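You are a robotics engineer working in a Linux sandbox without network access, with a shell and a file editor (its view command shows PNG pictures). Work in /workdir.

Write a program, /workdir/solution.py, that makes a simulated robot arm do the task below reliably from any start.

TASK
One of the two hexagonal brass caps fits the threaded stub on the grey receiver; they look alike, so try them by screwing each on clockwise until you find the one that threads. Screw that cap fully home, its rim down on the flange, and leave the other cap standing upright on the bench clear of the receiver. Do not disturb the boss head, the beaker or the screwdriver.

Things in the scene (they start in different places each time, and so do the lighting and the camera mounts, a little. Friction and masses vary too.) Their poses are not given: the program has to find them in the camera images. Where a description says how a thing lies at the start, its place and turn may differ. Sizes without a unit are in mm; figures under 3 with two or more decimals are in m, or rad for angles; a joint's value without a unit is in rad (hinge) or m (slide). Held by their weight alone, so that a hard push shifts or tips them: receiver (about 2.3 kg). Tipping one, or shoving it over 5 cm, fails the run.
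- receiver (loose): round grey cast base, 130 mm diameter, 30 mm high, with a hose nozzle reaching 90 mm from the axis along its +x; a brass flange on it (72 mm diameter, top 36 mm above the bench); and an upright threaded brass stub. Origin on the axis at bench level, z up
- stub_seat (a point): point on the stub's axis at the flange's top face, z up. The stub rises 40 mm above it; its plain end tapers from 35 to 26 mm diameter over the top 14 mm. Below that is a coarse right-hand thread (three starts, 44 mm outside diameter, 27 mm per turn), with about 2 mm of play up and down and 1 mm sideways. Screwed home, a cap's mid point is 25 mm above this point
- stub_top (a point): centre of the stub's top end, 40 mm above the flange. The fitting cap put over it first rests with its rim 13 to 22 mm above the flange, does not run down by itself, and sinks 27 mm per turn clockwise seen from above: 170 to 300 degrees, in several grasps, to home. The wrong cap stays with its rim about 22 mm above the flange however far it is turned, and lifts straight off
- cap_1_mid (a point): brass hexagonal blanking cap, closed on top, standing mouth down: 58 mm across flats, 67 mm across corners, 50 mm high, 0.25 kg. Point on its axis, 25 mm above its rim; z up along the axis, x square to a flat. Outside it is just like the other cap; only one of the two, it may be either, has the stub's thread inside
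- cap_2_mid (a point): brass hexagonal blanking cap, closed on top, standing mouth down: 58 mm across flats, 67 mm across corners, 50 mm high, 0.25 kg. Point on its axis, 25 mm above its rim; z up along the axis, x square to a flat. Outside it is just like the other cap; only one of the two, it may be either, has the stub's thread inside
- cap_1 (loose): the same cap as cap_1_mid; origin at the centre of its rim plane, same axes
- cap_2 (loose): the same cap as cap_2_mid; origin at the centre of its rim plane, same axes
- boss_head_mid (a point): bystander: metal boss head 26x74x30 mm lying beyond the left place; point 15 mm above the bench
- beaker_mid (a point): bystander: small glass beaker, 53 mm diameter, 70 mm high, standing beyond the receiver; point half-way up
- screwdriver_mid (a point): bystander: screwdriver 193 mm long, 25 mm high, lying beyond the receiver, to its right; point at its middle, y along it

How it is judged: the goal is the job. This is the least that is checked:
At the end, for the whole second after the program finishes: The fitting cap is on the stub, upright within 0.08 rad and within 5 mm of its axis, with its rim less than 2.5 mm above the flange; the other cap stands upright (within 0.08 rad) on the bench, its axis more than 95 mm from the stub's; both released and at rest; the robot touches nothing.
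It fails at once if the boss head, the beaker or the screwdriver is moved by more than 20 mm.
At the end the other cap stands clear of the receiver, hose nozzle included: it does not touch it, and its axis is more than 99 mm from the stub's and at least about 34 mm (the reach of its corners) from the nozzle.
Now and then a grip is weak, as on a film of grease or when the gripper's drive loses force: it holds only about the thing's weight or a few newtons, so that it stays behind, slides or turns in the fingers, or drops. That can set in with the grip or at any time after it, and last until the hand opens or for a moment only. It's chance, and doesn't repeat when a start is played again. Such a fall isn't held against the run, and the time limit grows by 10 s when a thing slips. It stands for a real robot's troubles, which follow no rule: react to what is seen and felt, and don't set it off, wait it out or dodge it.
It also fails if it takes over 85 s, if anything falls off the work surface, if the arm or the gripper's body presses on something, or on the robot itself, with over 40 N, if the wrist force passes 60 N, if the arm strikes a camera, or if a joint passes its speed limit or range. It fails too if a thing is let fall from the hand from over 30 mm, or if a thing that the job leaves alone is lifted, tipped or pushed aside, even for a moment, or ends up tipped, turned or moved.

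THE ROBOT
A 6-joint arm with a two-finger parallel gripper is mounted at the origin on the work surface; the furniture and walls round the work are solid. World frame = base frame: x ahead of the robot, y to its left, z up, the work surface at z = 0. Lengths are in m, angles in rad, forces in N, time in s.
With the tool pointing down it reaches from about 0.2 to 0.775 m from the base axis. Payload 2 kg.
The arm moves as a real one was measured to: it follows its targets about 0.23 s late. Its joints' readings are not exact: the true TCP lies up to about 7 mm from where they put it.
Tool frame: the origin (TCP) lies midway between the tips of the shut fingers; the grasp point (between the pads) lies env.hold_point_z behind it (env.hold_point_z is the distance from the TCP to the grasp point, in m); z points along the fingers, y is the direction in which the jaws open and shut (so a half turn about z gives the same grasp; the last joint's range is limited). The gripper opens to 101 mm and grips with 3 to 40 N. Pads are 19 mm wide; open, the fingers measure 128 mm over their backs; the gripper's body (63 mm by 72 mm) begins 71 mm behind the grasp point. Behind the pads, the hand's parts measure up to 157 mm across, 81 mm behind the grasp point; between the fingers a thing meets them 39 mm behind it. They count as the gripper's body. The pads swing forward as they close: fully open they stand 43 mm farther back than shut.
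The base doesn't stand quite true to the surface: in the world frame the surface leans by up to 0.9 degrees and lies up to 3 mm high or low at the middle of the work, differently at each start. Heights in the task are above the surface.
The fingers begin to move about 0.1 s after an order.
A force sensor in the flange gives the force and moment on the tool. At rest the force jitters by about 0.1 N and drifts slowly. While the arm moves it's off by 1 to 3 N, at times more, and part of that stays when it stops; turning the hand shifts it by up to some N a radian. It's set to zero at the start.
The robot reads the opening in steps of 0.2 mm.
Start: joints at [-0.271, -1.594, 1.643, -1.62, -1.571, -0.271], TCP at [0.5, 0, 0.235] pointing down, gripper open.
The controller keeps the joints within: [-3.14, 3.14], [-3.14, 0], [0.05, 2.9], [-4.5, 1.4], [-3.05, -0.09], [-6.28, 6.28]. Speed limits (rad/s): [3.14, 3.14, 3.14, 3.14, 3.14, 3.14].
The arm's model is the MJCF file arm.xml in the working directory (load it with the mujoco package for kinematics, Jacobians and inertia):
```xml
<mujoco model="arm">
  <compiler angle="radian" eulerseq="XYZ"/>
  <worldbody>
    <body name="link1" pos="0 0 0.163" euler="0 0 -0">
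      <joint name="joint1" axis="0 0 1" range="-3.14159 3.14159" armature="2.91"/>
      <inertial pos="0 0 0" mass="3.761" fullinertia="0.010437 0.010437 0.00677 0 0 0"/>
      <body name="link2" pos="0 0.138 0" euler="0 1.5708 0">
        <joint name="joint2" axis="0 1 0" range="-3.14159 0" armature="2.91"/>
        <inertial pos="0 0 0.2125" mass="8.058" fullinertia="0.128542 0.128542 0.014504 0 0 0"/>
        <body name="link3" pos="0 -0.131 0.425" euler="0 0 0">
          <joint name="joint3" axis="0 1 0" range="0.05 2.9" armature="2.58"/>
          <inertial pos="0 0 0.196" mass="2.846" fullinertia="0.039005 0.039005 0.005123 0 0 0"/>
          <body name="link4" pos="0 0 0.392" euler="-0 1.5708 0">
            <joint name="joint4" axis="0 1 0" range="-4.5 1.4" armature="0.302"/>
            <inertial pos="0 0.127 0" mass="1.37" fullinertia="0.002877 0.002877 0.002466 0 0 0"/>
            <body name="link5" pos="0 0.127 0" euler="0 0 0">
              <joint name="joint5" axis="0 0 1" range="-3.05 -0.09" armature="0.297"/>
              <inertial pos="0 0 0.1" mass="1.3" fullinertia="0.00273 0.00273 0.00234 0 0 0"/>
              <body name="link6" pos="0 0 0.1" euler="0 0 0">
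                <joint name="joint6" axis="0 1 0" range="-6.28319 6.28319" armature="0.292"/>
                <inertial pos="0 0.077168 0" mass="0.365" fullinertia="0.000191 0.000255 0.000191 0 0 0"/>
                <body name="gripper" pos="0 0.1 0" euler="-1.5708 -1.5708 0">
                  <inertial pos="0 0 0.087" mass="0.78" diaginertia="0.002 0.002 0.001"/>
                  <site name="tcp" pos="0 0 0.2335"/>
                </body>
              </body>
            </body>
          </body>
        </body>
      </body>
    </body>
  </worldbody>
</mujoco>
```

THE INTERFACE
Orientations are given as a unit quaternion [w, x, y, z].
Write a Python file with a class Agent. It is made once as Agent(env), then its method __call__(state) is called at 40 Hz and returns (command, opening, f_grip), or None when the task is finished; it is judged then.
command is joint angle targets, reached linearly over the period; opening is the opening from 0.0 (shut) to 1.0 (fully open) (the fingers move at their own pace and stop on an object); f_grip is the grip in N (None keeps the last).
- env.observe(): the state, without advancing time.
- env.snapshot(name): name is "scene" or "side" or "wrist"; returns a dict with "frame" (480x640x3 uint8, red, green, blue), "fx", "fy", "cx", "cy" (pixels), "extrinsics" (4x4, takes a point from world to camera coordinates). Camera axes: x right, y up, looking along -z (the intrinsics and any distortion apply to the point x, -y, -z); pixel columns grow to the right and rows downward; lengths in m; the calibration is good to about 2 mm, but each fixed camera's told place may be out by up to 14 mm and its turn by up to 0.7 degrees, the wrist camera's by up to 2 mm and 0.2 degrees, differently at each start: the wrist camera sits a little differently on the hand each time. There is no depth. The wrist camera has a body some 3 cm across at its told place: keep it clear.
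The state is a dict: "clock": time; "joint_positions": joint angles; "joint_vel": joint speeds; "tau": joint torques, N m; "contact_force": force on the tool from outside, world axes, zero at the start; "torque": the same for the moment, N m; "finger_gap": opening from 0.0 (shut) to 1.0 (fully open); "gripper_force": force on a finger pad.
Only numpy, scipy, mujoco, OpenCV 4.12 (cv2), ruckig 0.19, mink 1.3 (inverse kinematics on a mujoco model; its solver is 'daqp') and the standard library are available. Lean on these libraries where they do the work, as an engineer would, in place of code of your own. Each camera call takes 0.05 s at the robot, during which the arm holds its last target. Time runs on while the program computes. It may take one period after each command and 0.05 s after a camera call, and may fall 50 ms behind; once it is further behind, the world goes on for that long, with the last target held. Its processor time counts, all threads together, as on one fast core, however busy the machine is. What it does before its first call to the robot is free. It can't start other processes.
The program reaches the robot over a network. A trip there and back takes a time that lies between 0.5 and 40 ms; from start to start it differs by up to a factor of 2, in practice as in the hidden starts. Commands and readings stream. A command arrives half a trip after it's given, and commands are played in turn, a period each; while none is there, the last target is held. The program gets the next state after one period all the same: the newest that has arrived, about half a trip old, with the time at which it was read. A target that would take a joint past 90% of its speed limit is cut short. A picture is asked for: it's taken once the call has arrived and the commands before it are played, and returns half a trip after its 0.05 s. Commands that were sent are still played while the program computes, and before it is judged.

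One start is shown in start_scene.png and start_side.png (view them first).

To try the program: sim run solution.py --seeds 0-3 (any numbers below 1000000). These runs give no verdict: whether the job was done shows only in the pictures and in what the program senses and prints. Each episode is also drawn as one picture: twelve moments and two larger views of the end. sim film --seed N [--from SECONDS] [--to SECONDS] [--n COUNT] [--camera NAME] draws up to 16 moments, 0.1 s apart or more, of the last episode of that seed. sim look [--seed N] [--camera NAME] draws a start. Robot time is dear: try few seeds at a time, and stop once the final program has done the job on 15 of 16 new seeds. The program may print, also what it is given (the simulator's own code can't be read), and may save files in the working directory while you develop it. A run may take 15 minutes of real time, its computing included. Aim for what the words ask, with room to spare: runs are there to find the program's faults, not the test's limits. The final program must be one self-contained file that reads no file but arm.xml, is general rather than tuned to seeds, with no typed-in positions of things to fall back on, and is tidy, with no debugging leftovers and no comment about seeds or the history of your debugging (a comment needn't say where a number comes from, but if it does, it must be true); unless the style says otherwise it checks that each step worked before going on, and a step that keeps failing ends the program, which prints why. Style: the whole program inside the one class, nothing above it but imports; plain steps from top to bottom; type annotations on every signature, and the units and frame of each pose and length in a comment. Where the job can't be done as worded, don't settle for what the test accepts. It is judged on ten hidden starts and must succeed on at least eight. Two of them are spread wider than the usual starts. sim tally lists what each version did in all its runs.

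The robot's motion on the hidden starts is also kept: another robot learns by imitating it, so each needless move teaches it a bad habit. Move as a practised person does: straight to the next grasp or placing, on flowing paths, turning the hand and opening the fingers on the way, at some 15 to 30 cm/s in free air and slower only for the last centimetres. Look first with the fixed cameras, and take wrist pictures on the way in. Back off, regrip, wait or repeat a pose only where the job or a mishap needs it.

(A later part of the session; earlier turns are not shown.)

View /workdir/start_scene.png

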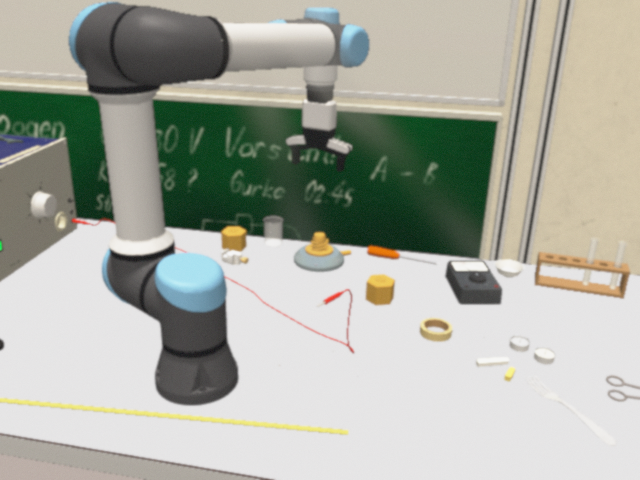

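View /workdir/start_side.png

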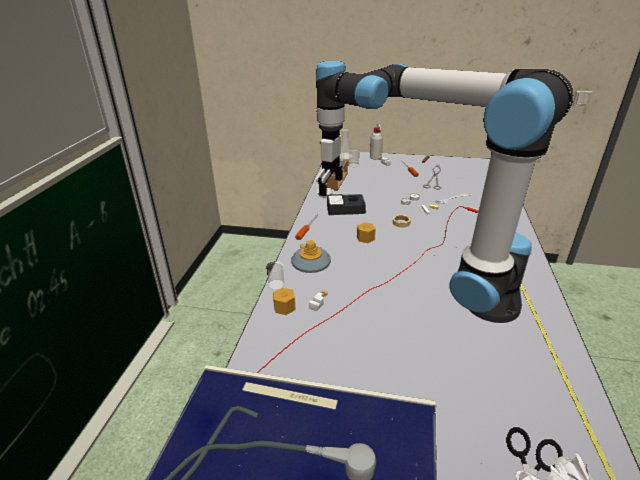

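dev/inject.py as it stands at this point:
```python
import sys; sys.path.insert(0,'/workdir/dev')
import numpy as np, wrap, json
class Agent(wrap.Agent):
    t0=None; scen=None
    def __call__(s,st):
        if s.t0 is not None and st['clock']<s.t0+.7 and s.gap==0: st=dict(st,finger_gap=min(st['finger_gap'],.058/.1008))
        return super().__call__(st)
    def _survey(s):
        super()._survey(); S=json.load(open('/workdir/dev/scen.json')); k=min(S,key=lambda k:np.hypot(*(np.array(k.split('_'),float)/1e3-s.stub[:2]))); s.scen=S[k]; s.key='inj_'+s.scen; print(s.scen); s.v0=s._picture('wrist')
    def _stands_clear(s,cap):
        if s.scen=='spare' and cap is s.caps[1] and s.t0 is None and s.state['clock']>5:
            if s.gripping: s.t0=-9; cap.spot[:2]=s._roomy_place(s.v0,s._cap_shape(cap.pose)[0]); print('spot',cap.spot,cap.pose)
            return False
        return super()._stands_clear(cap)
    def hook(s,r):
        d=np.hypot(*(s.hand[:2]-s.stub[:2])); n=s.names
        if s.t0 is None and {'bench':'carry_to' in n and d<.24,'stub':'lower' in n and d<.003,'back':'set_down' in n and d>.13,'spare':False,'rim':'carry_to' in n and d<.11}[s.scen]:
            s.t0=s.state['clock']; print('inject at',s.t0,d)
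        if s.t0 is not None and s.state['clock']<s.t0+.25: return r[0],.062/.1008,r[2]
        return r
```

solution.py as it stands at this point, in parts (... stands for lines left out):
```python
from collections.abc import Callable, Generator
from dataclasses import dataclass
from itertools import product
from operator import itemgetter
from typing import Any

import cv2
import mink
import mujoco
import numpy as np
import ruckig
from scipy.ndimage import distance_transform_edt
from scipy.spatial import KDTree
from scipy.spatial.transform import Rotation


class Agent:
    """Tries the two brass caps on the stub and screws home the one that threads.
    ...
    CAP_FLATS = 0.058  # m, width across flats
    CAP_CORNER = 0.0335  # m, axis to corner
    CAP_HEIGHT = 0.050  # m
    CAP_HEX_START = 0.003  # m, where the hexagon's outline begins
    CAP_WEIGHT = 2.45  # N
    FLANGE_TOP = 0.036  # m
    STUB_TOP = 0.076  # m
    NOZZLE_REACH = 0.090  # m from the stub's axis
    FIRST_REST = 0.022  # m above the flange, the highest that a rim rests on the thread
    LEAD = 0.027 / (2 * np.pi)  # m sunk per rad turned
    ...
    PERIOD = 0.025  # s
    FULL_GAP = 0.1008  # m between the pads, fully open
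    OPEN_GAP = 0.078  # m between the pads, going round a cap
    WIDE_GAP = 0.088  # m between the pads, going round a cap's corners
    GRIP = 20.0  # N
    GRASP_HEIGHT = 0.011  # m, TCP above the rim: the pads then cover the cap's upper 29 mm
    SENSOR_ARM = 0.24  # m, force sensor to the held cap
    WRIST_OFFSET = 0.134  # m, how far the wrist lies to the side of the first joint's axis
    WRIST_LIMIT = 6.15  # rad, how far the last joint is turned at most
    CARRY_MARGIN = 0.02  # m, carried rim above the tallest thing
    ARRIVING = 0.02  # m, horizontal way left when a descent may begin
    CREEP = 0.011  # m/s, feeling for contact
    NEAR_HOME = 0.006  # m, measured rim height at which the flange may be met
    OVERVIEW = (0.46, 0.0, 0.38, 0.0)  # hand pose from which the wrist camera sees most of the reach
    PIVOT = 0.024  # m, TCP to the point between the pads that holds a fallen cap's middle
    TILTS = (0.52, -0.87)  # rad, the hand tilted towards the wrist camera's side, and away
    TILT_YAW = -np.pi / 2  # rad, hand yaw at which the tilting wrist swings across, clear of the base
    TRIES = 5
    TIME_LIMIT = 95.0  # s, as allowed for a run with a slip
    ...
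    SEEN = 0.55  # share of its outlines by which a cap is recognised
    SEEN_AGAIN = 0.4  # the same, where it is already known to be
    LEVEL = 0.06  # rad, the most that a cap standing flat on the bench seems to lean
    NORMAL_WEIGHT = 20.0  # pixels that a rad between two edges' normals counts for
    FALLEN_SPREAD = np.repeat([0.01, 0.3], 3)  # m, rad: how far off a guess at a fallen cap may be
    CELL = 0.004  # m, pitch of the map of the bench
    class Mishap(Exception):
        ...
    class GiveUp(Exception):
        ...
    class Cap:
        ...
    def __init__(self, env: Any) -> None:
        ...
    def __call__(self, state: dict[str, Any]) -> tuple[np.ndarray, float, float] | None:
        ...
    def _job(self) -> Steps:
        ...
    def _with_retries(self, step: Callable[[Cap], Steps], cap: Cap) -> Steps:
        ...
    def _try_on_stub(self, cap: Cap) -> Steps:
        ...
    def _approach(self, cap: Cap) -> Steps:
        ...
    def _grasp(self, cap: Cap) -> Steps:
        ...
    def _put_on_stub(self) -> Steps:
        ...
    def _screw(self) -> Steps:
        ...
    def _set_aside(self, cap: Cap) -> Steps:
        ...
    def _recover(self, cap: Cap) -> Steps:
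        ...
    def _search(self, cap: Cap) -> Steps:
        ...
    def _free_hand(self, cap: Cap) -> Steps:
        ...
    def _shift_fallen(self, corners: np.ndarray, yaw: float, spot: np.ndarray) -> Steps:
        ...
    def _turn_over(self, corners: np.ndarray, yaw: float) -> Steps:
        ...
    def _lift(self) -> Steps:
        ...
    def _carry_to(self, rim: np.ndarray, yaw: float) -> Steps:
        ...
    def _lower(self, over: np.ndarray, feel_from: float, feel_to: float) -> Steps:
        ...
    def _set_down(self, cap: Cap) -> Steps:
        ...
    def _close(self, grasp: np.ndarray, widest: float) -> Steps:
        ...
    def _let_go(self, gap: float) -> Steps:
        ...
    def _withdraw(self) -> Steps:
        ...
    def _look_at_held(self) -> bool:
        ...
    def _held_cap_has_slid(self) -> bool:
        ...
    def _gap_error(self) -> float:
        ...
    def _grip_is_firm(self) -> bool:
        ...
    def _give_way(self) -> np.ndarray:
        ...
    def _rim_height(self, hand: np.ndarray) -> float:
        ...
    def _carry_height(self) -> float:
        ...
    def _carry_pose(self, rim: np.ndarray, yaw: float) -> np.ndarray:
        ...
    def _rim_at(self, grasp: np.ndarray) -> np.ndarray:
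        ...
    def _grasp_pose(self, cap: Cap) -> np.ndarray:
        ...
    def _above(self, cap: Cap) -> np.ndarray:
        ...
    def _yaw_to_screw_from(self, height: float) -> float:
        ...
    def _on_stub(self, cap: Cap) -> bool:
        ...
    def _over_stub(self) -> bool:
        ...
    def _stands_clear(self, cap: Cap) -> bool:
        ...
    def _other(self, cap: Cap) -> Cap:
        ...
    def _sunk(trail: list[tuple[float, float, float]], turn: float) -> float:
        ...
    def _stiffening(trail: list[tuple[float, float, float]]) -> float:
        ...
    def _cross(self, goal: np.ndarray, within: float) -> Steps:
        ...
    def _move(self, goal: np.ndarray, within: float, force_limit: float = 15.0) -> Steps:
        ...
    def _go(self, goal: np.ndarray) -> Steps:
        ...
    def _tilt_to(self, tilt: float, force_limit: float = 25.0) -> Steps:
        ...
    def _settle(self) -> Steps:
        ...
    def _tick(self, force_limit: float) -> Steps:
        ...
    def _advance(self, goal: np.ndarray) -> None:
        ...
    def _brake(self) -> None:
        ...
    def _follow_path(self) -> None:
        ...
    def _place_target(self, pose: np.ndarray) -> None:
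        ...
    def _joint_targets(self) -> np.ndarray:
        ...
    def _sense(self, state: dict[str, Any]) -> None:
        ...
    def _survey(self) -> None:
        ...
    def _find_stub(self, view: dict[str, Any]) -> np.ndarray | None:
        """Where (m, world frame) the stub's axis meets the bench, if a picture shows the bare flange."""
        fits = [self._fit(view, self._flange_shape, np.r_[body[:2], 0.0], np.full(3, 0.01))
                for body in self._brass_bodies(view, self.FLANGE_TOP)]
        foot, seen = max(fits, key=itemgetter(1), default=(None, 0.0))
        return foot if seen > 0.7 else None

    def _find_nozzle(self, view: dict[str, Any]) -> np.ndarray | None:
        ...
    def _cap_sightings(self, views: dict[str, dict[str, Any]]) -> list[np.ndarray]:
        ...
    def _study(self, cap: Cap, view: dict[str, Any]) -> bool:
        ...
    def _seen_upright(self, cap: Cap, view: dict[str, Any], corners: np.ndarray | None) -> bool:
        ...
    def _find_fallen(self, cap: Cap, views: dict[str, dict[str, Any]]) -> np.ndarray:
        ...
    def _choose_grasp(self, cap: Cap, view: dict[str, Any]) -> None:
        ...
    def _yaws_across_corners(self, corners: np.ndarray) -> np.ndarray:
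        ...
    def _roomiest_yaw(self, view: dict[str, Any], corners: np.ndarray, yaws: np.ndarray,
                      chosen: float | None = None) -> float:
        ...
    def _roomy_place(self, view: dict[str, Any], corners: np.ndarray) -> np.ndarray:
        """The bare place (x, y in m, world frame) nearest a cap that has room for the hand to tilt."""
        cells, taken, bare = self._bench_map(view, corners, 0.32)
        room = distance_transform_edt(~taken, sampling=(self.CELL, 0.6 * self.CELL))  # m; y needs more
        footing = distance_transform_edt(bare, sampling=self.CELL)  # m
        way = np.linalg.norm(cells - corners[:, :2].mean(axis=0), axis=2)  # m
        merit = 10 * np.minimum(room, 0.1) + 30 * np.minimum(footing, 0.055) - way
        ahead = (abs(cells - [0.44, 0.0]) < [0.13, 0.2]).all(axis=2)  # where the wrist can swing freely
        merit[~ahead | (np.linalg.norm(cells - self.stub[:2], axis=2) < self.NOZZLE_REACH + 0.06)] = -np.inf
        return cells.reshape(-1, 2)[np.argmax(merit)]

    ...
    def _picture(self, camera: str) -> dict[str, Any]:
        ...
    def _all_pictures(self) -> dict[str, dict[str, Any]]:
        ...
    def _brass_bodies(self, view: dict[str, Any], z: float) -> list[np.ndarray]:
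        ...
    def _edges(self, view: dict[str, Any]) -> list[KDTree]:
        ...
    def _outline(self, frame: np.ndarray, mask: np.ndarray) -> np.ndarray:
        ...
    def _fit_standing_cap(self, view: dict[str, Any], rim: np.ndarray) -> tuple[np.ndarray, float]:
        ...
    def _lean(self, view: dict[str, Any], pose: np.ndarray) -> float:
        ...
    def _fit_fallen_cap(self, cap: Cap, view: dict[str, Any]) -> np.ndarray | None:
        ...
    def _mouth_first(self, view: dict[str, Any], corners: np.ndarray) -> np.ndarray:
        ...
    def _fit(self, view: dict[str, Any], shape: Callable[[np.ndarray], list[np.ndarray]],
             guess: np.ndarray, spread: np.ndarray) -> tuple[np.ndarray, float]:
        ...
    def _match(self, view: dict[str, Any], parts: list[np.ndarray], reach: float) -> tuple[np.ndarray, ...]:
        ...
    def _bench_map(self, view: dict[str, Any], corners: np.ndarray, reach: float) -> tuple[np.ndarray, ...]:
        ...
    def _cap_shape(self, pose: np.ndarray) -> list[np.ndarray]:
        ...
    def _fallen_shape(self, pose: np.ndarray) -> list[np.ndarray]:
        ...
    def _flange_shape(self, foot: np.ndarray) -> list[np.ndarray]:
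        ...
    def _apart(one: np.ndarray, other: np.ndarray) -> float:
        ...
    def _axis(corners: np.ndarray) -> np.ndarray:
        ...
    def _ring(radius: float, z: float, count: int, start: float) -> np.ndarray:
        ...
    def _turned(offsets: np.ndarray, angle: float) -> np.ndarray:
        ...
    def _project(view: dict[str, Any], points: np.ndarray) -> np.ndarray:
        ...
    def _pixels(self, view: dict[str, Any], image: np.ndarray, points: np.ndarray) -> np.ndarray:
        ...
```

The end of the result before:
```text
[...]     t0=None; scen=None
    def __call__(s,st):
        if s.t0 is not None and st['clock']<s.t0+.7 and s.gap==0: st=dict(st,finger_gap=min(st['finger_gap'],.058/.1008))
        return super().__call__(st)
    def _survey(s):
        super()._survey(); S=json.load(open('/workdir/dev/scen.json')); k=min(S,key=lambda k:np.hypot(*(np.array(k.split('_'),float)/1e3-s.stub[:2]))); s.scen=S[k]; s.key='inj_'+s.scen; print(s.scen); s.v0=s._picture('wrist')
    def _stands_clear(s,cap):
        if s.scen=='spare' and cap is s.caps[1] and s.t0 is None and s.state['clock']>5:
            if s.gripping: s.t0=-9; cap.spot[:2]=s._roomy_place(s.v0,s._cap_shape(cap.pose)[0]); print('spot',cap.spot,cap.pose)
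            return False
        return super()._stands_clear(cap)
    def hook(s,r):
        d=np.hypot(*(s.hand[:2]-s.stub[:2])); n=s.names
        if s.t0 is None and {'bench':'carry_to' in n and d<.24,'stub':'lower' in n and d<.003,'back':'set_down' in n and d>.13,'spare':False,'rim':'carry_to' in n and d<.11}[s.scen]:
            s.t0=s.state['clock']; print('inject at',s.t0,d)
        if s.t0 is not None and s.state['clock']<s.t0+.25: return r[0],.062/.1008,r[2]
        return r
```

```bash
cd /workdir && sim run dev/wrap.py --seeds 20; sim run dev/inject.py --seeds 1
```

```text
seed 20: ran (27.25 s)
  peaks (forces smoothed over 0.04 s; joint_speed as a share of its limit): {'wrist_N': 17.46, 'joint_speed': 0.79}
  printed:
      study t=1.5 was_studied=True ok=True seen=0.81 d=[-0.5 -0.3 -1.1] yaw -0.11->-0.10
    screw t=5.4-7.4 h 21.1->20.9 turn 81 lat 3.8 fz 1.8..13.8 held [  1.2  -0.3 -10.4] -0.017
      study t=13.4 was_studied=True ok=True seen=0.80 d=[0.5 1.9 1.6] yaw 0.84->0.83
    screw t=18.7-24.6 h 14.4->-0.6 turn 276 lat 5.6 fz -1.8..11.7 held [ -0.5  -0.1 -10.8] 0.017
    Done: the cap that threads is home, the other stands on the bench.
    log 490_-76 final cap-stub mm [ 1.2 -3.9 -0.1] 0.59
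seed 20 drawn, picture: /workdir/pics/film_60_20.png
1 run
seed 1: ran (49.31 s, 0.51 s of it while the program computed)
  peaks (forces smoothed over 0.04 s; joint_speed as a share of its limit): {'wrist_N': 13.4, 'joint_speed': 0.79}
  printed:
    back
      study t=1.4 was_studied=True ok=True seen=0.99 d=[-0.   1.   0.8] yaw 0.50->0.50
    screw t=5.6-7.6 h 20.0->19.7 turn 81 lat 2.4 fz 0.5..14.1 held [ -0.5   1.2 -11.6] 0.010
    inject at 8.95 0.13354384676129202
    Mishap at 9.4 s: the cap left the fingers
      fallen t=10.2 cpu 0.00 None
      fallen t=14.6 cpu 0.17 (array([0.434, 0.293, 0.035]), array([-0.15,  0.07, -0.99]))
      place [0.442 0.197]
      fallen t=20.1 cpu 0.16 (array([0.44 , 0.197, 0.031]), array([-0.01, -0.  , -1.  ]))
      fallen t=27.4 cpu 0.19 (array([0.443, 0.2  , 0.034]), array([-0.03, -1.  ,  0.04]))
      fallen t=34.6 cpu 0.18 (array([0.444, 0.199, 0.028]), array([-0.  , -0.02,  1.  ]))
      study t=37.3 was_studied=True ok=True seen=0.99 d=[-0.7 -0.1 -0.8] yaw 0.34->0.34
    screw t=42.0-46.7 h 13.8->-1.3 turn 238 lat 4.2 fz -1.8..11.4 held [ -0.4   1.2 -11.7] 0.010
    Done: the cap that threads is home, the other stands on the bench.
    log inj_back final cap-stub mm [ 0.6 -2.3 -1.5] 0.73
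seed 1 drawn, picture: /workdir/pics/film_61_1.png
1 run
```

```bash
cd /workdir && md5sum solution.py && sim run solution.py --seeds 100-107
```

View /workdir/pics/film_61_1.png

```text
e90d2dd887eabb03db02f71f2e0101df  solution.py
seed 100: ran (25.22 s)
  peaks (forces smoothed over 0.04 s; joint_speed as a share of its limit): {'wrist_N': 17.64, 'joint_speed': 0.78}
  printed:
    Done: the cap that threads is home, the other stands on the bench.
seed 101: ran (15.67 s, 0.19 s of it while the program computed)
  peaks (forces smoothed over 0.04 s; joint_speed as a share of its limit): {'wrist_N': 8.24, 'joint_speed': 0.54}
  printed:
    Mishap at 2.6 s: the grip gave way on lifting
    While putting it down: nothing firm was felt under the cap
    Done: the cap that threads is home, the other stands on the bench.
seed 102: ran (13.17 s)
  peaks (forces smoothed over 0.04 s; joint_speed as a share of its limit): {'wrist_N': 11.9, 'joint_speed': 0.54}
  printed:
    Done: the cap that threads is home, the other stands on the bench.
seed 103: ran (25.87 s)
  peaks (forces smoothed over 0.04 s; joint_speed as a share of its limit): {'wrist_N': 12.42, 'joint_speed': 0.77}
  printed:
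    Done: the cap that threads is home, the other stands on the bench.
seed 104: ran (27.33 s, 0.15 s of it while the program computed)
  peaks (forces smoothed over 0.04 s; joint_speed as a share of its limit): {'wrist_N': 16.79, 'joint_speed': 0.74}
  printed:
    Mishap at 2.5 s: the grip gave way on lifting
    While putting it down: nothing firm was felt under the cap
    Done: the cap that threads is home, the other stands on the bench.
seed 105: ran (13.85 s)
  peaks (forces smoothed over 0.04 s; joint_speed as a share of its limit): {'wrist_N': 10.86, 'joint_speed': 0.54}
  printed:
    Done: the cap that threads is home, the other stands on the bench.
seed 106: ran (12.36 s)
  peaks (forces smoothed over 0.04 s; joint_speed as a share of its limit): {'wrist_N': 11.83, 'joint_speed': 0.54}
  printed:
    Done: the cap that threads is home, the other stands on the bench.
seed 107: ran (12.66 s)
  peaks (forces smoothed over 0.04 s; joint_speed as a share of its limit): {'wrist_N': 10.26, 'joint_speed': 0.67}
  printed:
    Done: the cap that threads is home, the other stands on the bench.
seed 100 drawn, picture: /workdir/pics/film_69_100.png
seed 101 drawn, picture: /workdir/pics/film_69_101.png
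seed 102 drawn, picture: /workdir/pics/film_69_102.png
seed 103 drawn, picture: /workdir/pics/film_69_103.png
seed 104 drawn, picture: /workdir/pics/film_69_104.png
seed 105 drawn, picture: /workdir/pics/film_69_105.png
seed 106 drawn, picture: /workdir/pics/film_69_106.png
seed 107 drawn, picture: /workdir/pics/film_69_107.png
8 run
```

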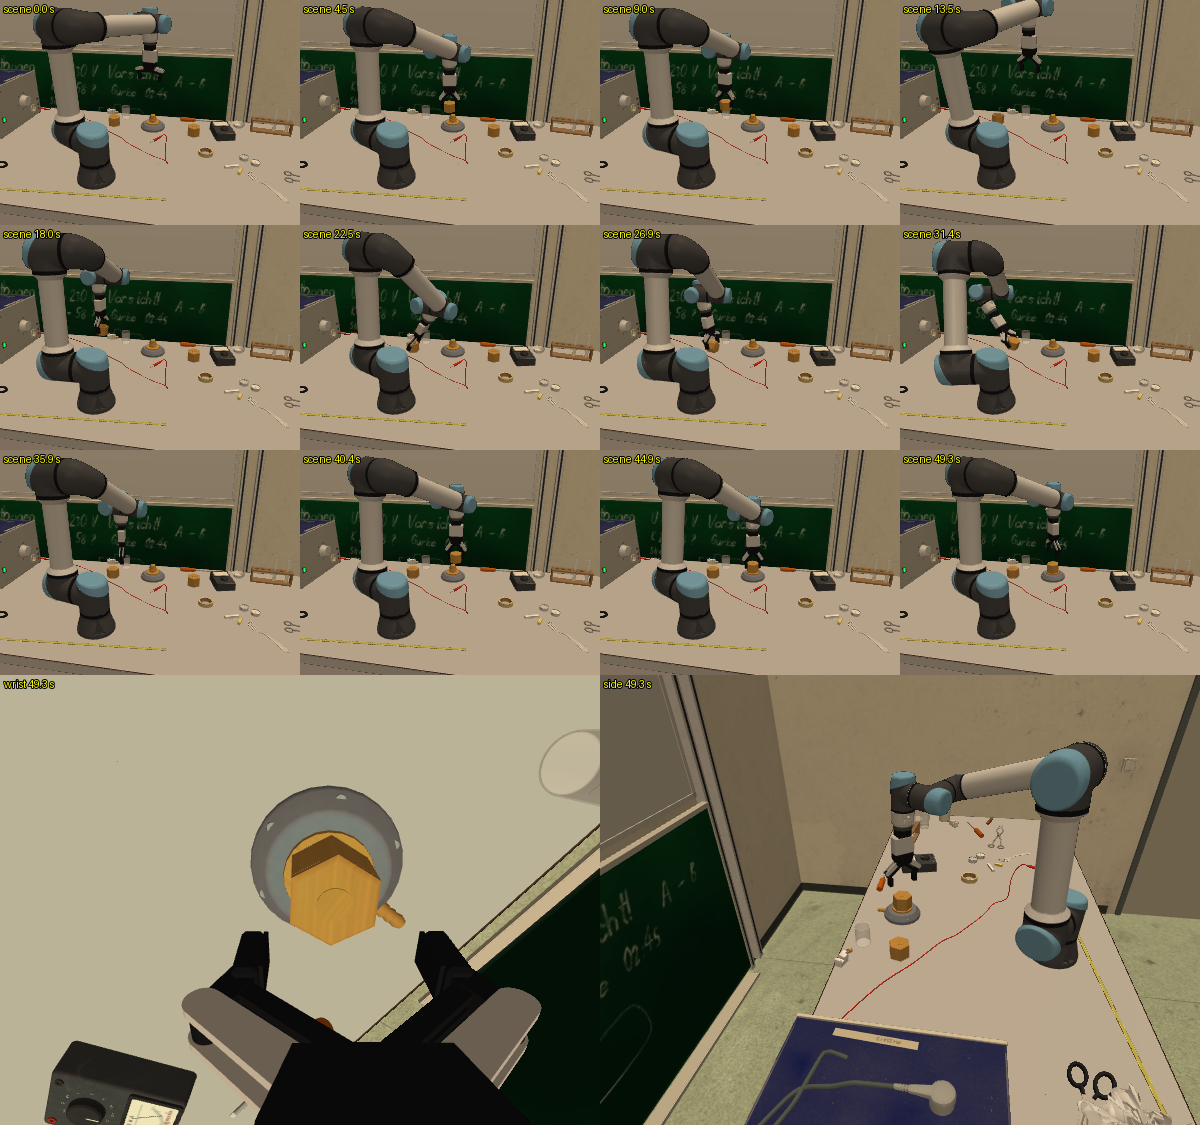

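```bash
cd /workdir && sim run solution.py --seeds 108-115; cat > dev/ends.py <<'E'
import sys,glob,cv2,numpy as np
ims=[]
for s in range(int(sys.argv[1]),int(sys.argv[2])+1):
    f=sorted(glob.glob(f'pics/film_*_{s}.png'))[-1]; i=cv2.imread(f)
    w=i[675:,:600]; sd=cv2.resize(i[675+130:675+330,600+200:600+420],(495,450))
    t=np.hstack([w,sd]); t=cv2.resize(t,None,fx=.85,fy=.85); cv2.putText(t,str(s),(5,50),0,1,(255,255,255),2); ims.append(t)
cv2.imwrite(sys.argv[3],np.vstack([np.hstack(ims[i:i+2]) for i in range(0,len(ims),2)]))
E
python3 dev/ends.py 100 107 dev/t.png; python3 dev/ends.py 108 115 dev/t2.png
```

View /workdir/dev/t.png

View /workdir/dev/t2.png

```text
seed 108: ran (12.74 s)
  peaks (forces smoothed over 0.04 s; joint_speed as a share of its limit): {'wrist_N': 11.33, 'joint_speed': 0.54}
  printed:
    Done: the cap that threads is home, the other stands on the bench.
seed 109: ran (26.07 s)
  peaks (forces smoothed over 0.04 s; joint_speed as a share of its limit): {'wrist_N': 13.97, 'joint_speed': 0.74}
  printed:
    Done: the cap that threads is home, the other stands on the bench.
seed 110: ran (23.46 s)
  peaks (forces smoothed over 0.04 s; joint_speed as a share of its limit): {'wrist_N': 18.03, 'joint_speed': 0.58}
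  printed:
    Done: the cap that threads is home, the other stands on the bench.
seed 111: ran (12.77 s)
  peaks (forces smoothed over 0.04 s; joint_speed as a share of its limit): {'wrist_N': 10.62, 'joint_speed': 0.54}
  printed:
    Done: the cap that threads is home, the other stands on the bench.
seed 112: ran (25.4 s)
  peaks (forces smoothed over 0.04 s; joint_speed as a share of its limit): {'wrist_N': 16.68, 'joint_speed': 0.71}
  printed:
    Done: the cap that threads is home, the other stands on the bench.
seed 113: ran (24.63 s)
  peaks (forces smoothed over 0.04 s; joint_speed as a share of its limit): {'wrist_N': 16.4, 'joint_speed': 0.54}
  printed:
    Done: the cap that threads is home, the other stands on the bench.
seed 114: ran (26.6 s)
  peaks (forces smoothed over 0.04 s; joint_speed as a share of its limit): {'wrist_N': 13.4, 'joint_speed': 0.71}
  printed:
    Done: the cap that threads is home, the other stands on the bench.
seed 115: ran (25.37 s)
  peaks (forces smoothed over 0.04 s; joint_speed as a share of its limit): {'wrist_N': 16.67, 'joint_speed': 0.67}
  printed:
    Done: the cap that threads is home, the other stands on the bench.
seed 108 drawn, picture: /workdir/pics/film_77_108.png
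seed 109 drawn, picture: /workdir/pics/film_77_109.png
seed 110 drawn, picture: /workdir/pics/film_77_110.png
seed 111 drawn, picture: /workdir/pics/film_77_111.png
seed 112 drawn, picture: /workdir/pics/film_77_112.png
seed 113 drawn, picture: /workdir/pics/film_77_113.png
seed 114 drawn, picture: /workdir/pics/film_77_114.png
seed 115 drawn, picture: /workdir/pics/film_77_115.png
8 run
```

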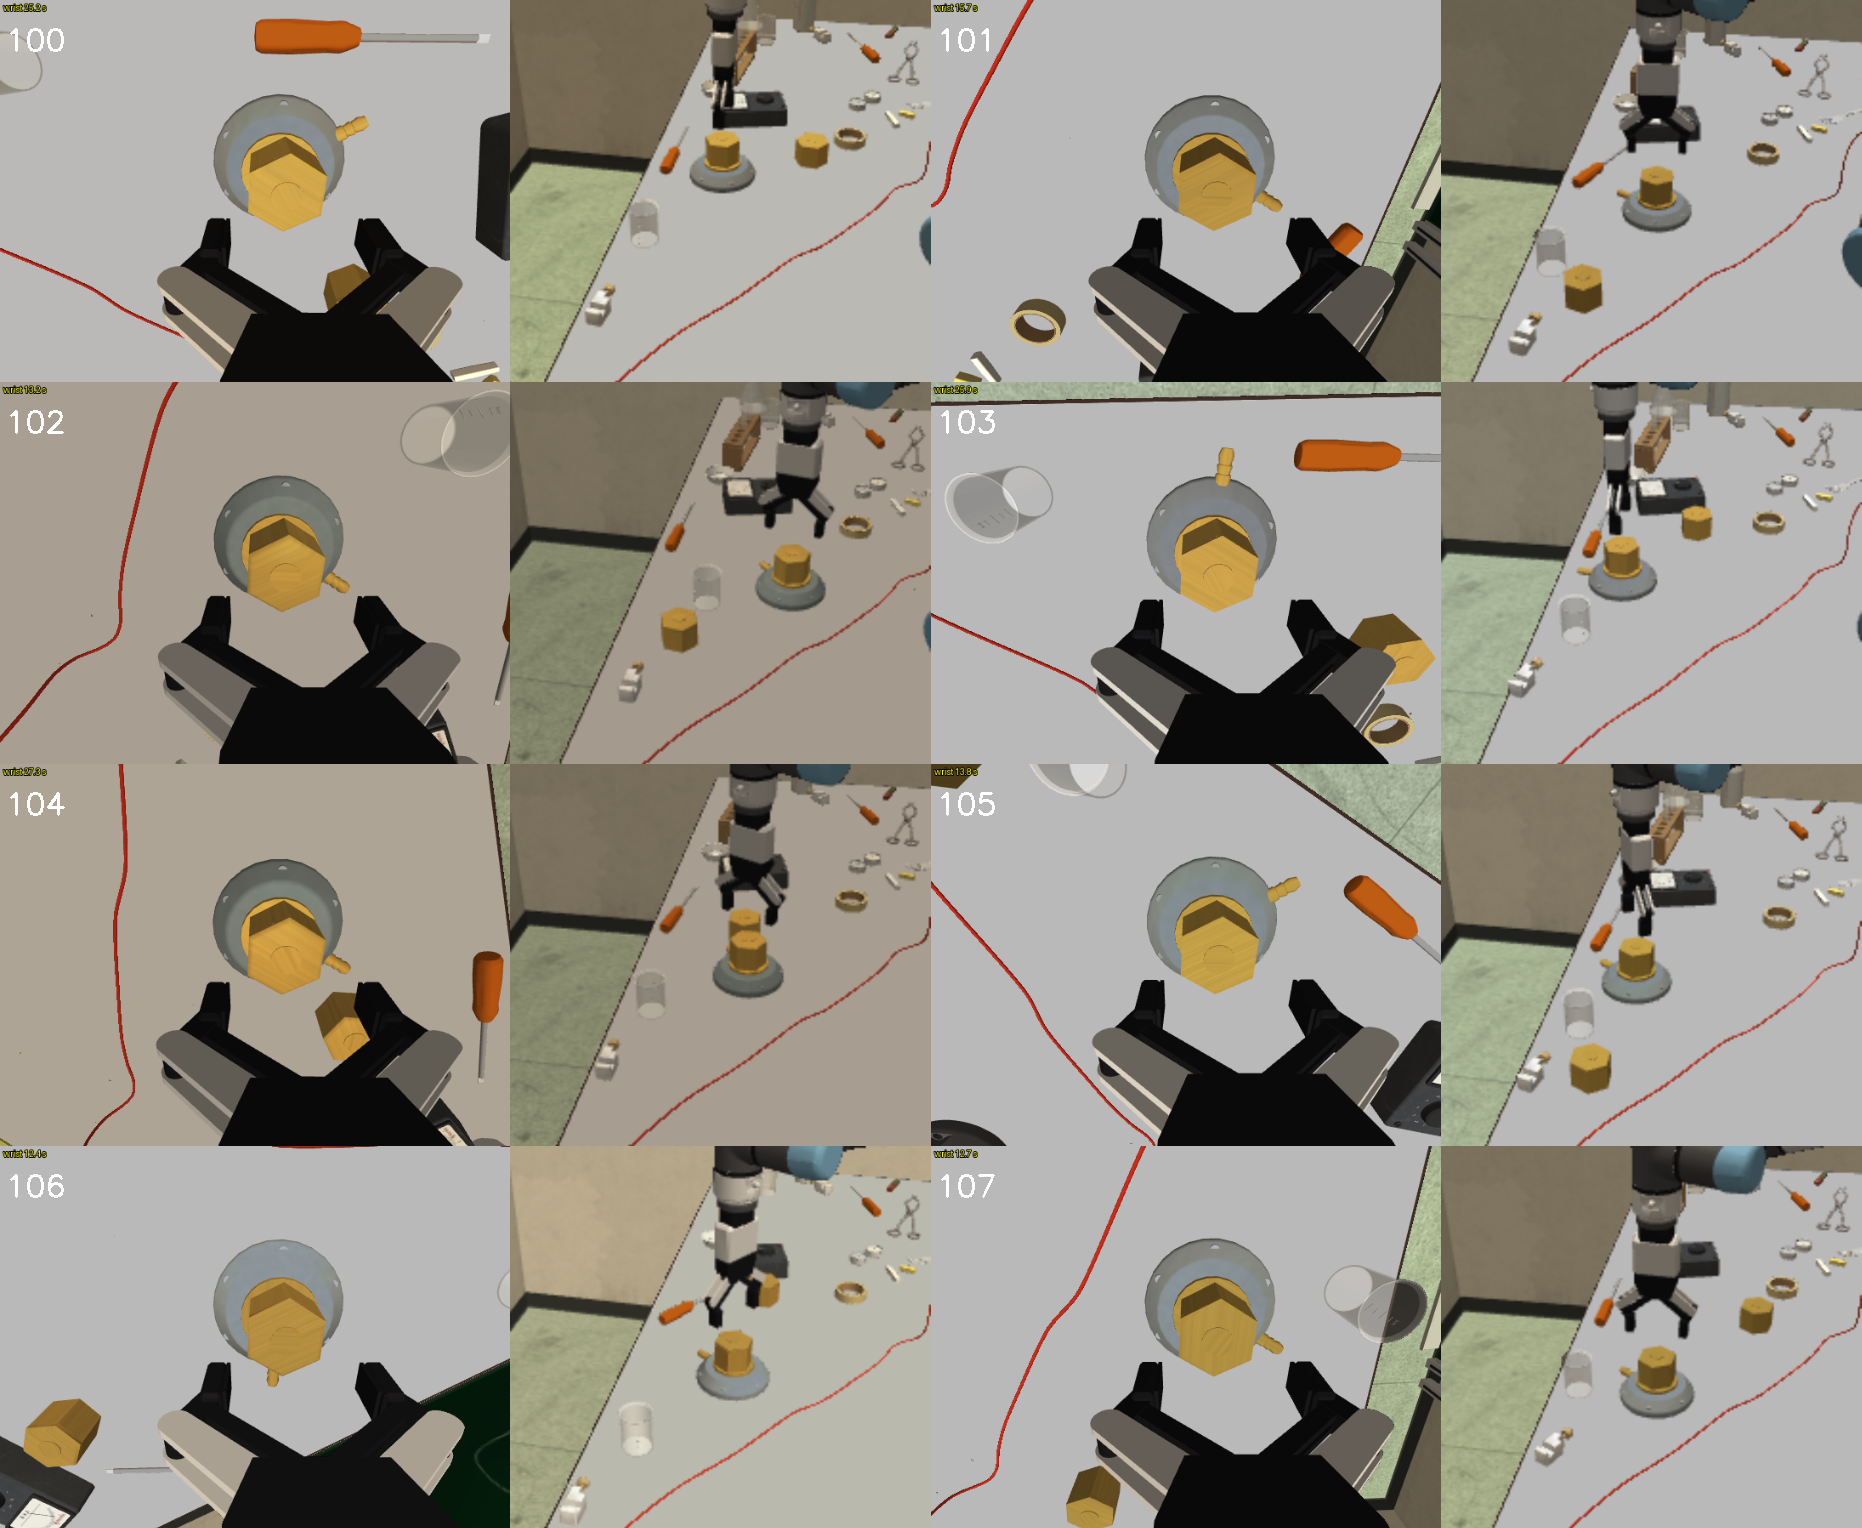

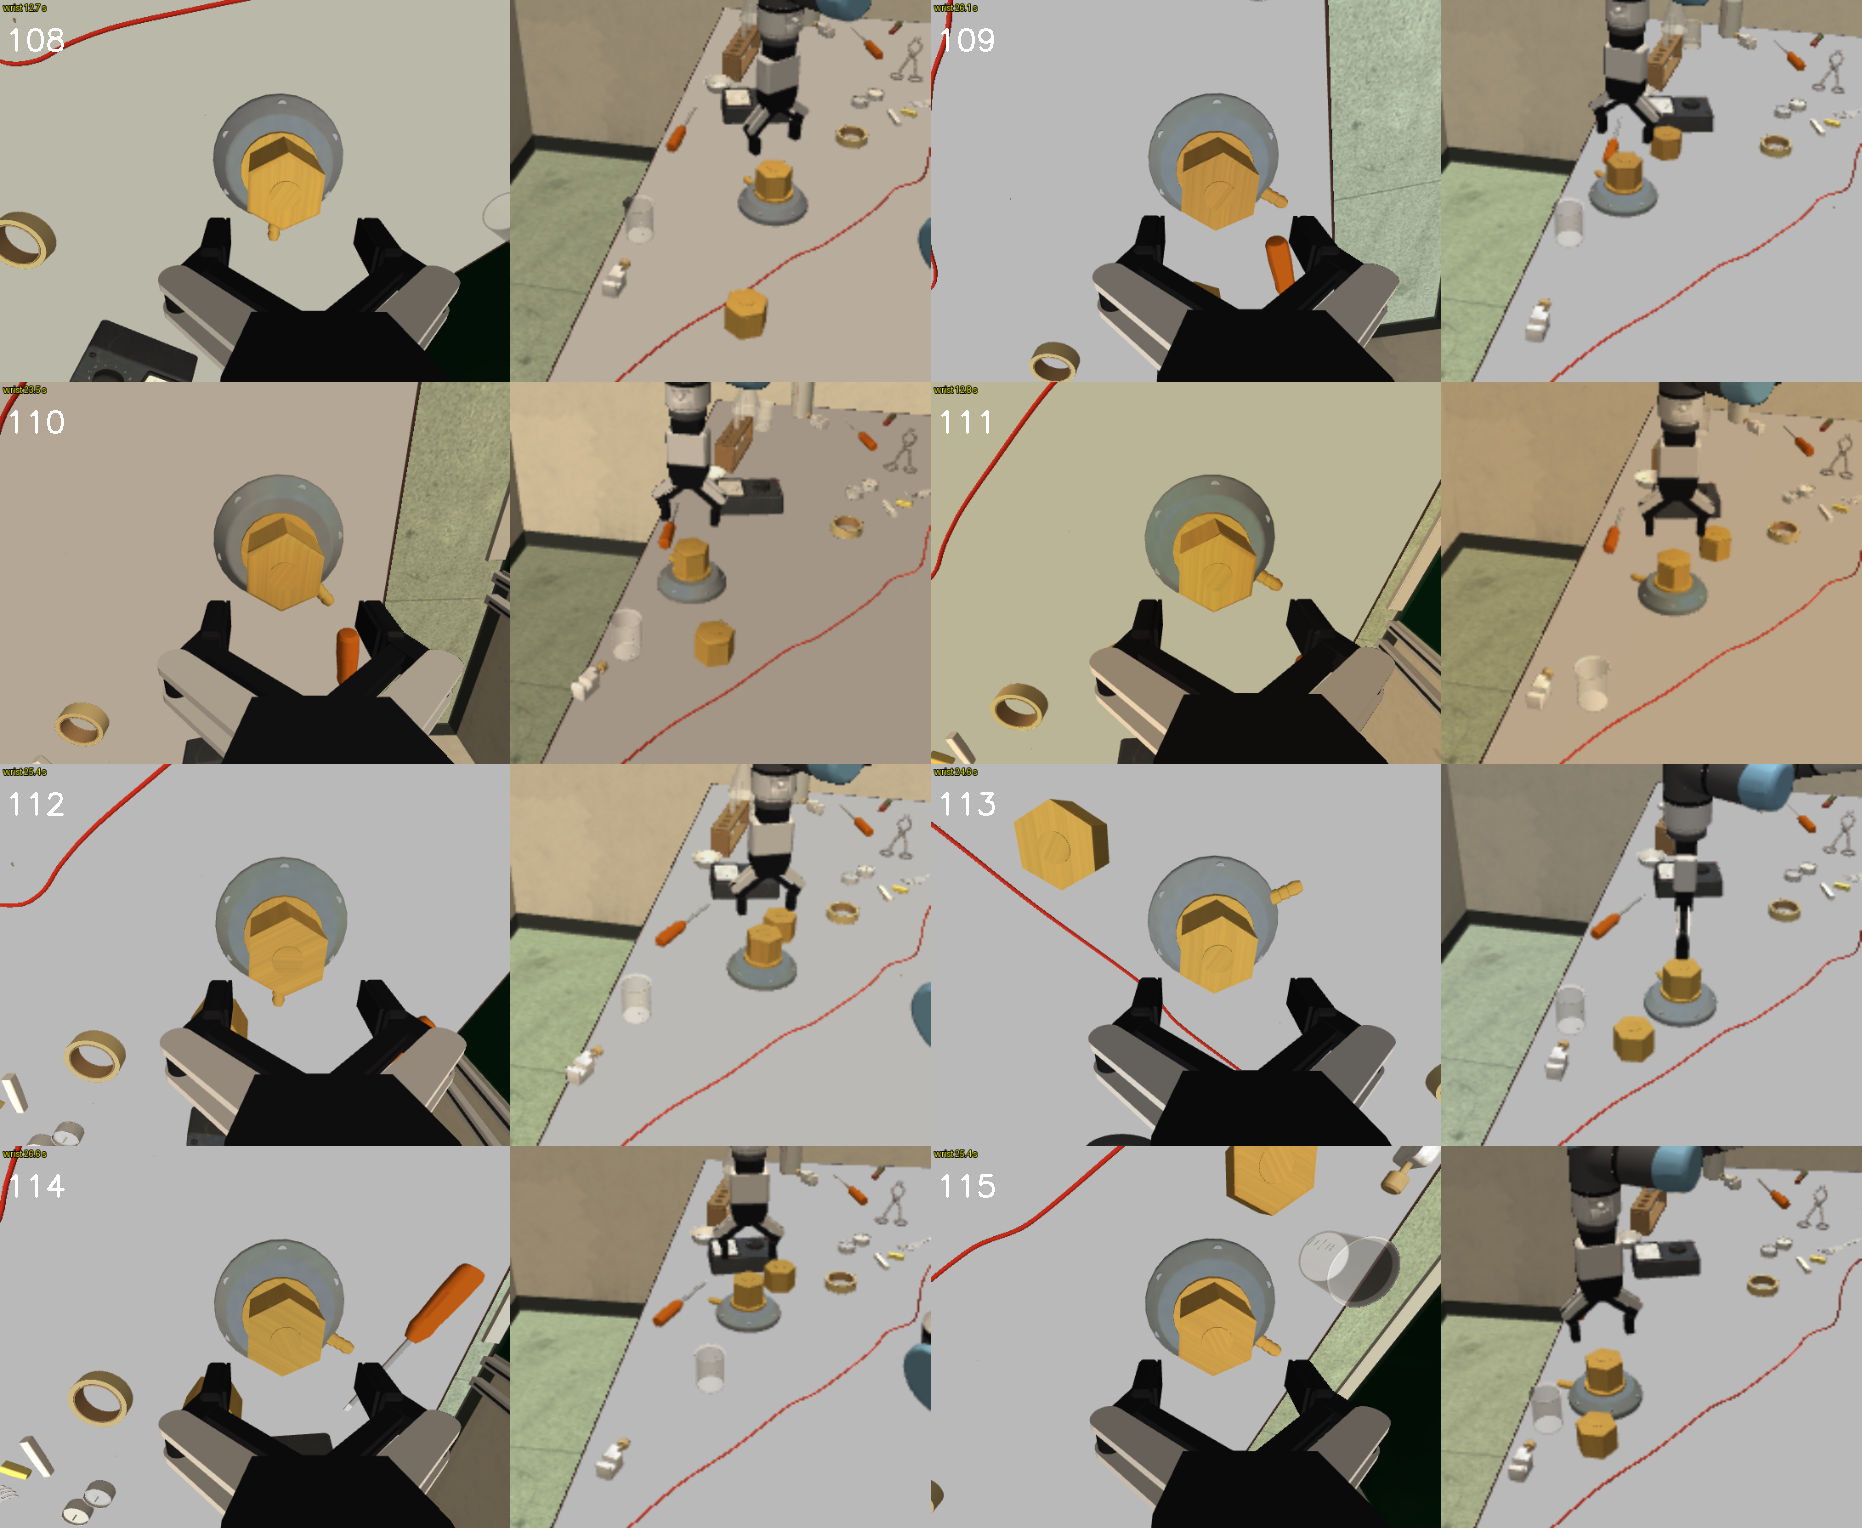

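```bash
cd /workdir && for s in $(seq 100 115); do sim look --seed $s --camera side; done 2>&1 | tail -3; ls pics | grep -i look | tail -3; sim tally | tail -30; md5sum solution.py; python3 -m pyflakes solution.py 2>&1 | head
```

```text
picture: /workdir/pics/look_18.png
picture: /workdir/pics/look_19.png
picture: /workdir/pics/look_20.png
look_7.png
look_8.png
look_9.png
version 1, dev/capture.py: 24 runs, on seeds 0-23; peak wrist force 0 N, highest fall 0 mm, largest shift of a thing to be left alone 0 mm
version 2, dev/exp1.py: 1 runs, on seeds 1; peak wrist force 13 N, highest fall 0 mm, largest shift of a thing to be left alone 0 mm
version 3, dev/wrap.py: 4 runs, on seeds 0-3; peak wrist force 24 N, highest fall 0 mm, largest shift of a thing to be left alone 0 mm
version 4, dev/wrap.py: 12 runs, on seeds 4-15; peak wrist force 29 N, highest fall 0 mm, largest shift of a thing to be left alone 0 mm
version 5, dev/wrap.py: 5 runs, on seeds 15-19; peak wrist force 12 N, highest fall 0 mm, largest shift of a thing to be left alone 0 mm
version 6, dev/inject.py: 4 runs, on seeds 0-1,15,17; peak wrist force 42 N, highest fall 78 mm, largest shift of a thing to be left alone 0 mm
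version 7, dev/inject.py: 6 runs, on seeds 0-1,15,17; peak wrist force 35 N, highest fall 66 mm, largest shift of a thing to be left alone 0 mm
version 8, dev/wrap.py: 5 runs, on seeds 20-23; peak wrist force 20 N, highest fall 0 mm, largest shift of a thing to be left alone 0 mm
version 9, solution.py as it stands: 16 runs, on seeds 100-115; peak wrist force 18 N, highest fall 0 mm, largest shift of a thing to be left alone 0 mm
e90d2dd887eabb03db02f71f2e0101df  solution.py
```

```bash
cd /workdir && cat > dev/diff.py <<'E'
import glob,cv2,numpy as np
ims=[]
for k,s in enumerate(range(100,116)):
    a=cv2.imread(f'pics/look_{5+k}.png'); f=sorted(glob.glob(f'pics/film_*_{s}.png'))[-1]; b=cv2.imread(f)[675:,600:]
    a=cv2.resize(a,(600,450),interpolation=cv2.INTER_AREA)
    g=lambda i:cv2.cvtColor(i,cv2.COLOR_BGR2GRAY)[130:330,200:420]
    t=cv2.resize(np.dstack([g(b),g(b),g(a)]),None,fx=2,fy=2); cv2.putText(t,str(s),(5,30),0,1,(255,255,255),2); ims.append(t)
cv2.imwrite('dev/t.png',np.vstack([np.hstack(ims[i:i+4]) for i in range(0,16,4)]))
E
python3 dev/diff.py; python3 - <<'E'
import ast,re
src=open('/workdir/solution.py').read(); t=ast.parse(src)
print([type(n).__name__ for n in t.body])
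for f in ast.walk(t):
    if isinstance(f,ast.FunctionDef):
        if f.returns is None or any(a.annotation is None for a in f.args.args if a.arg!='self'): print('unannotated',f.name)
        if not f.name.startswith('__') and len(re.findall(r'\b'+f.name+r'\b',src))<2: print('unused',f.name)
for n in set(re.findall(r'^    ([A-Z_]+) =',src,re.M))|{'product','itemgetter','KDTree','Rotation','distance_transform_edt','Callable','dataclass'}:
    if len(re.findall(r'\b'+n+r'\b',src))<2: print('unused',n)
print(re.findall(r'(?i)seed|debug|open\(',src))
E
```

View /workdir/dev/t.png

```text
['ImportFrom', 'ImportFrom', 'ImportFrom', 'ImportFrom', 'ImportFrom', 'Import', 'Import', 'Import', 'Import', 'Import', 'ImportFrom', 'ImportFrom', 'ImportFrom', 'ClassDef']
[]
```

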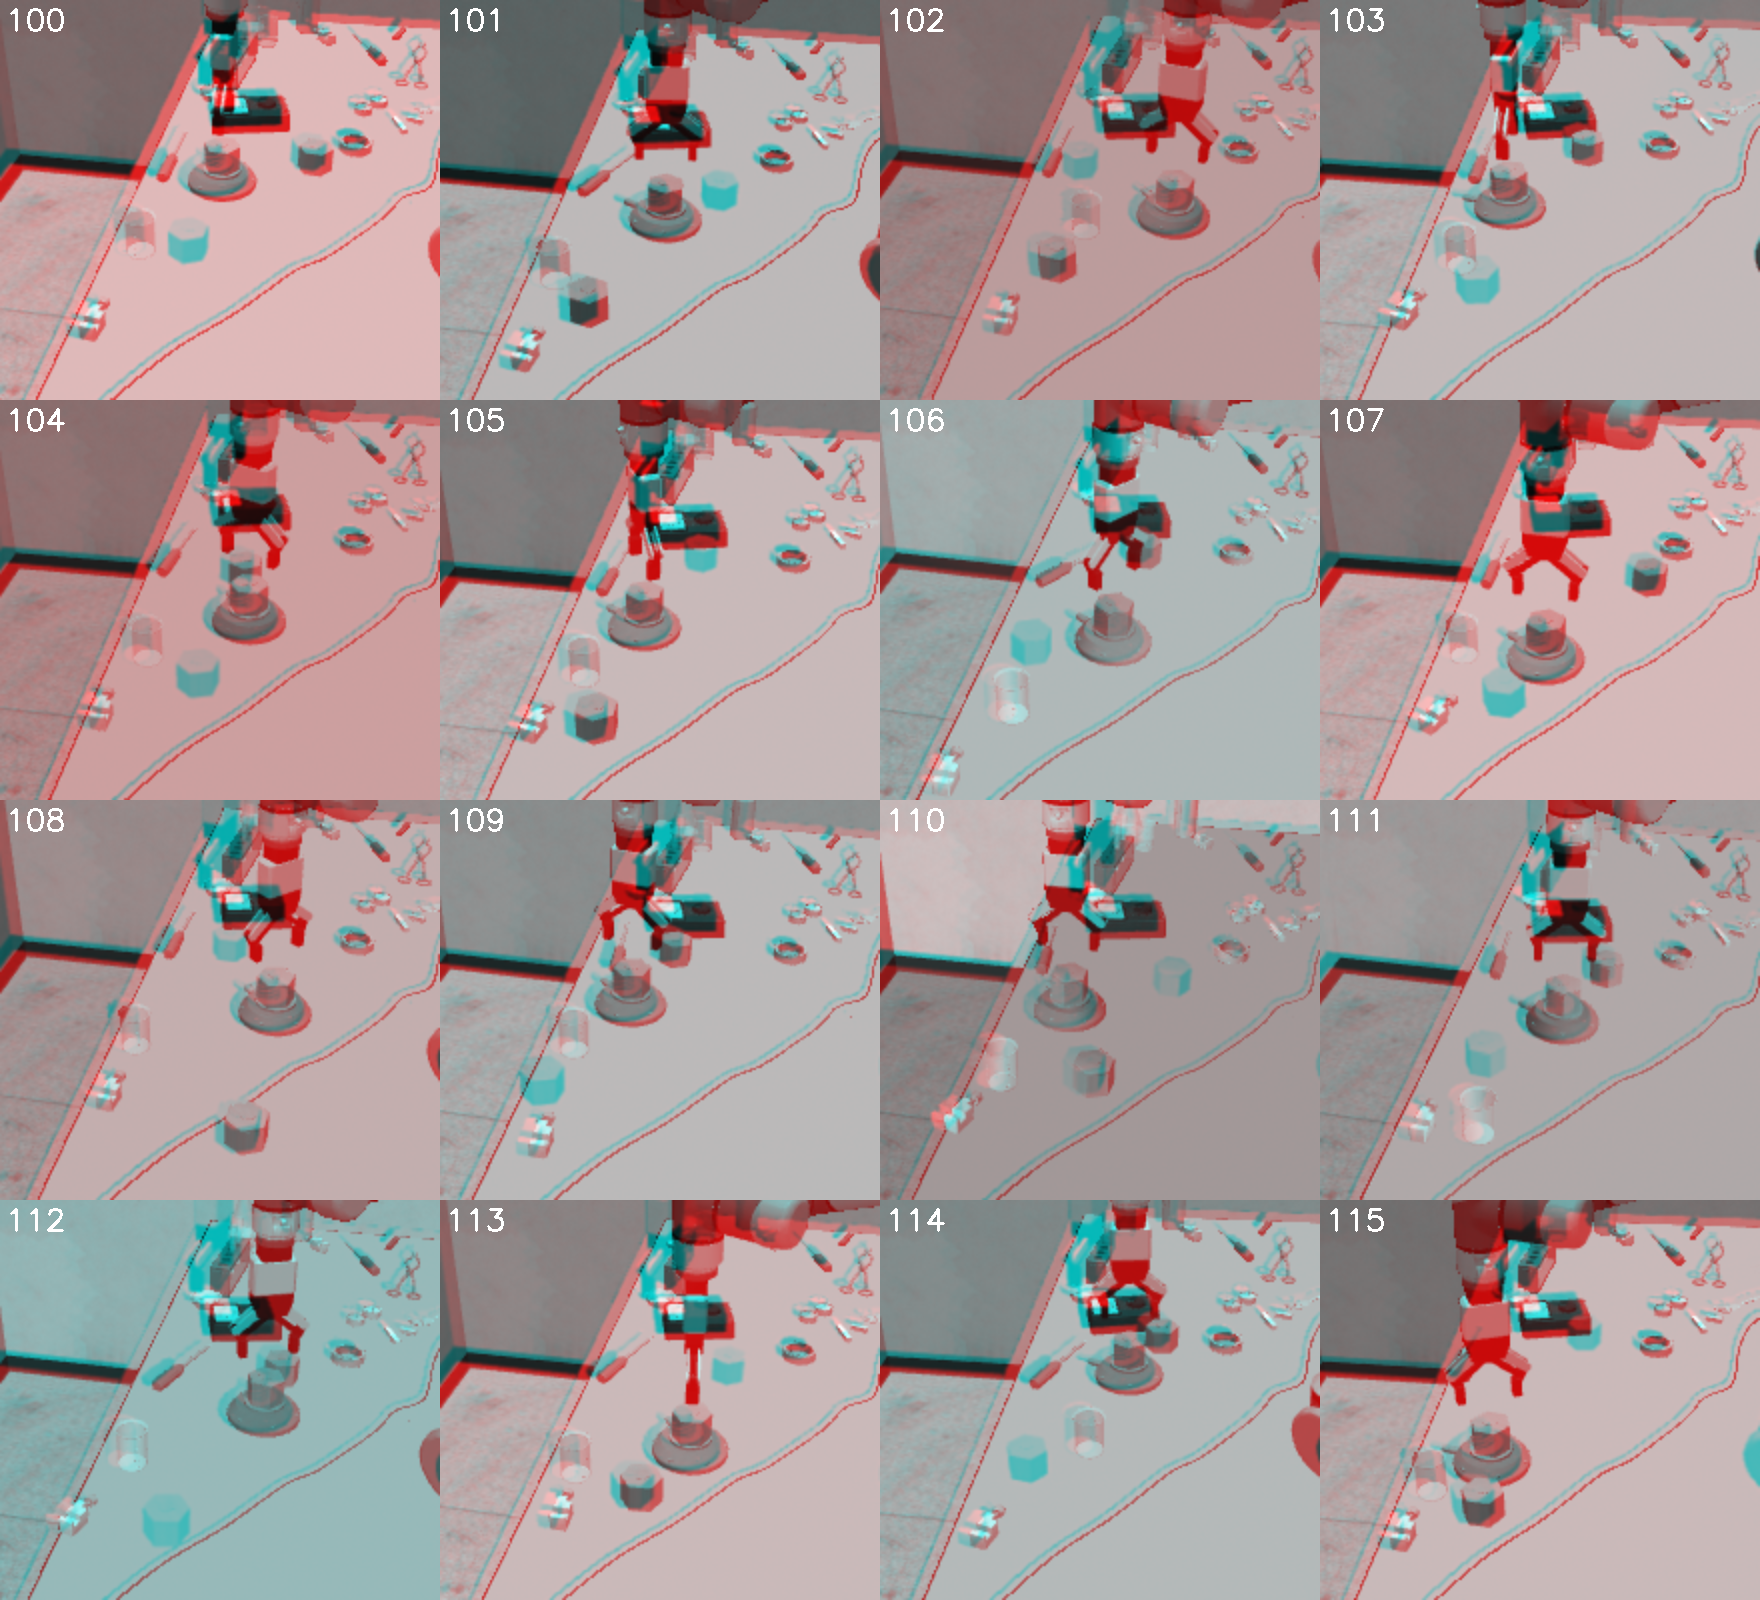

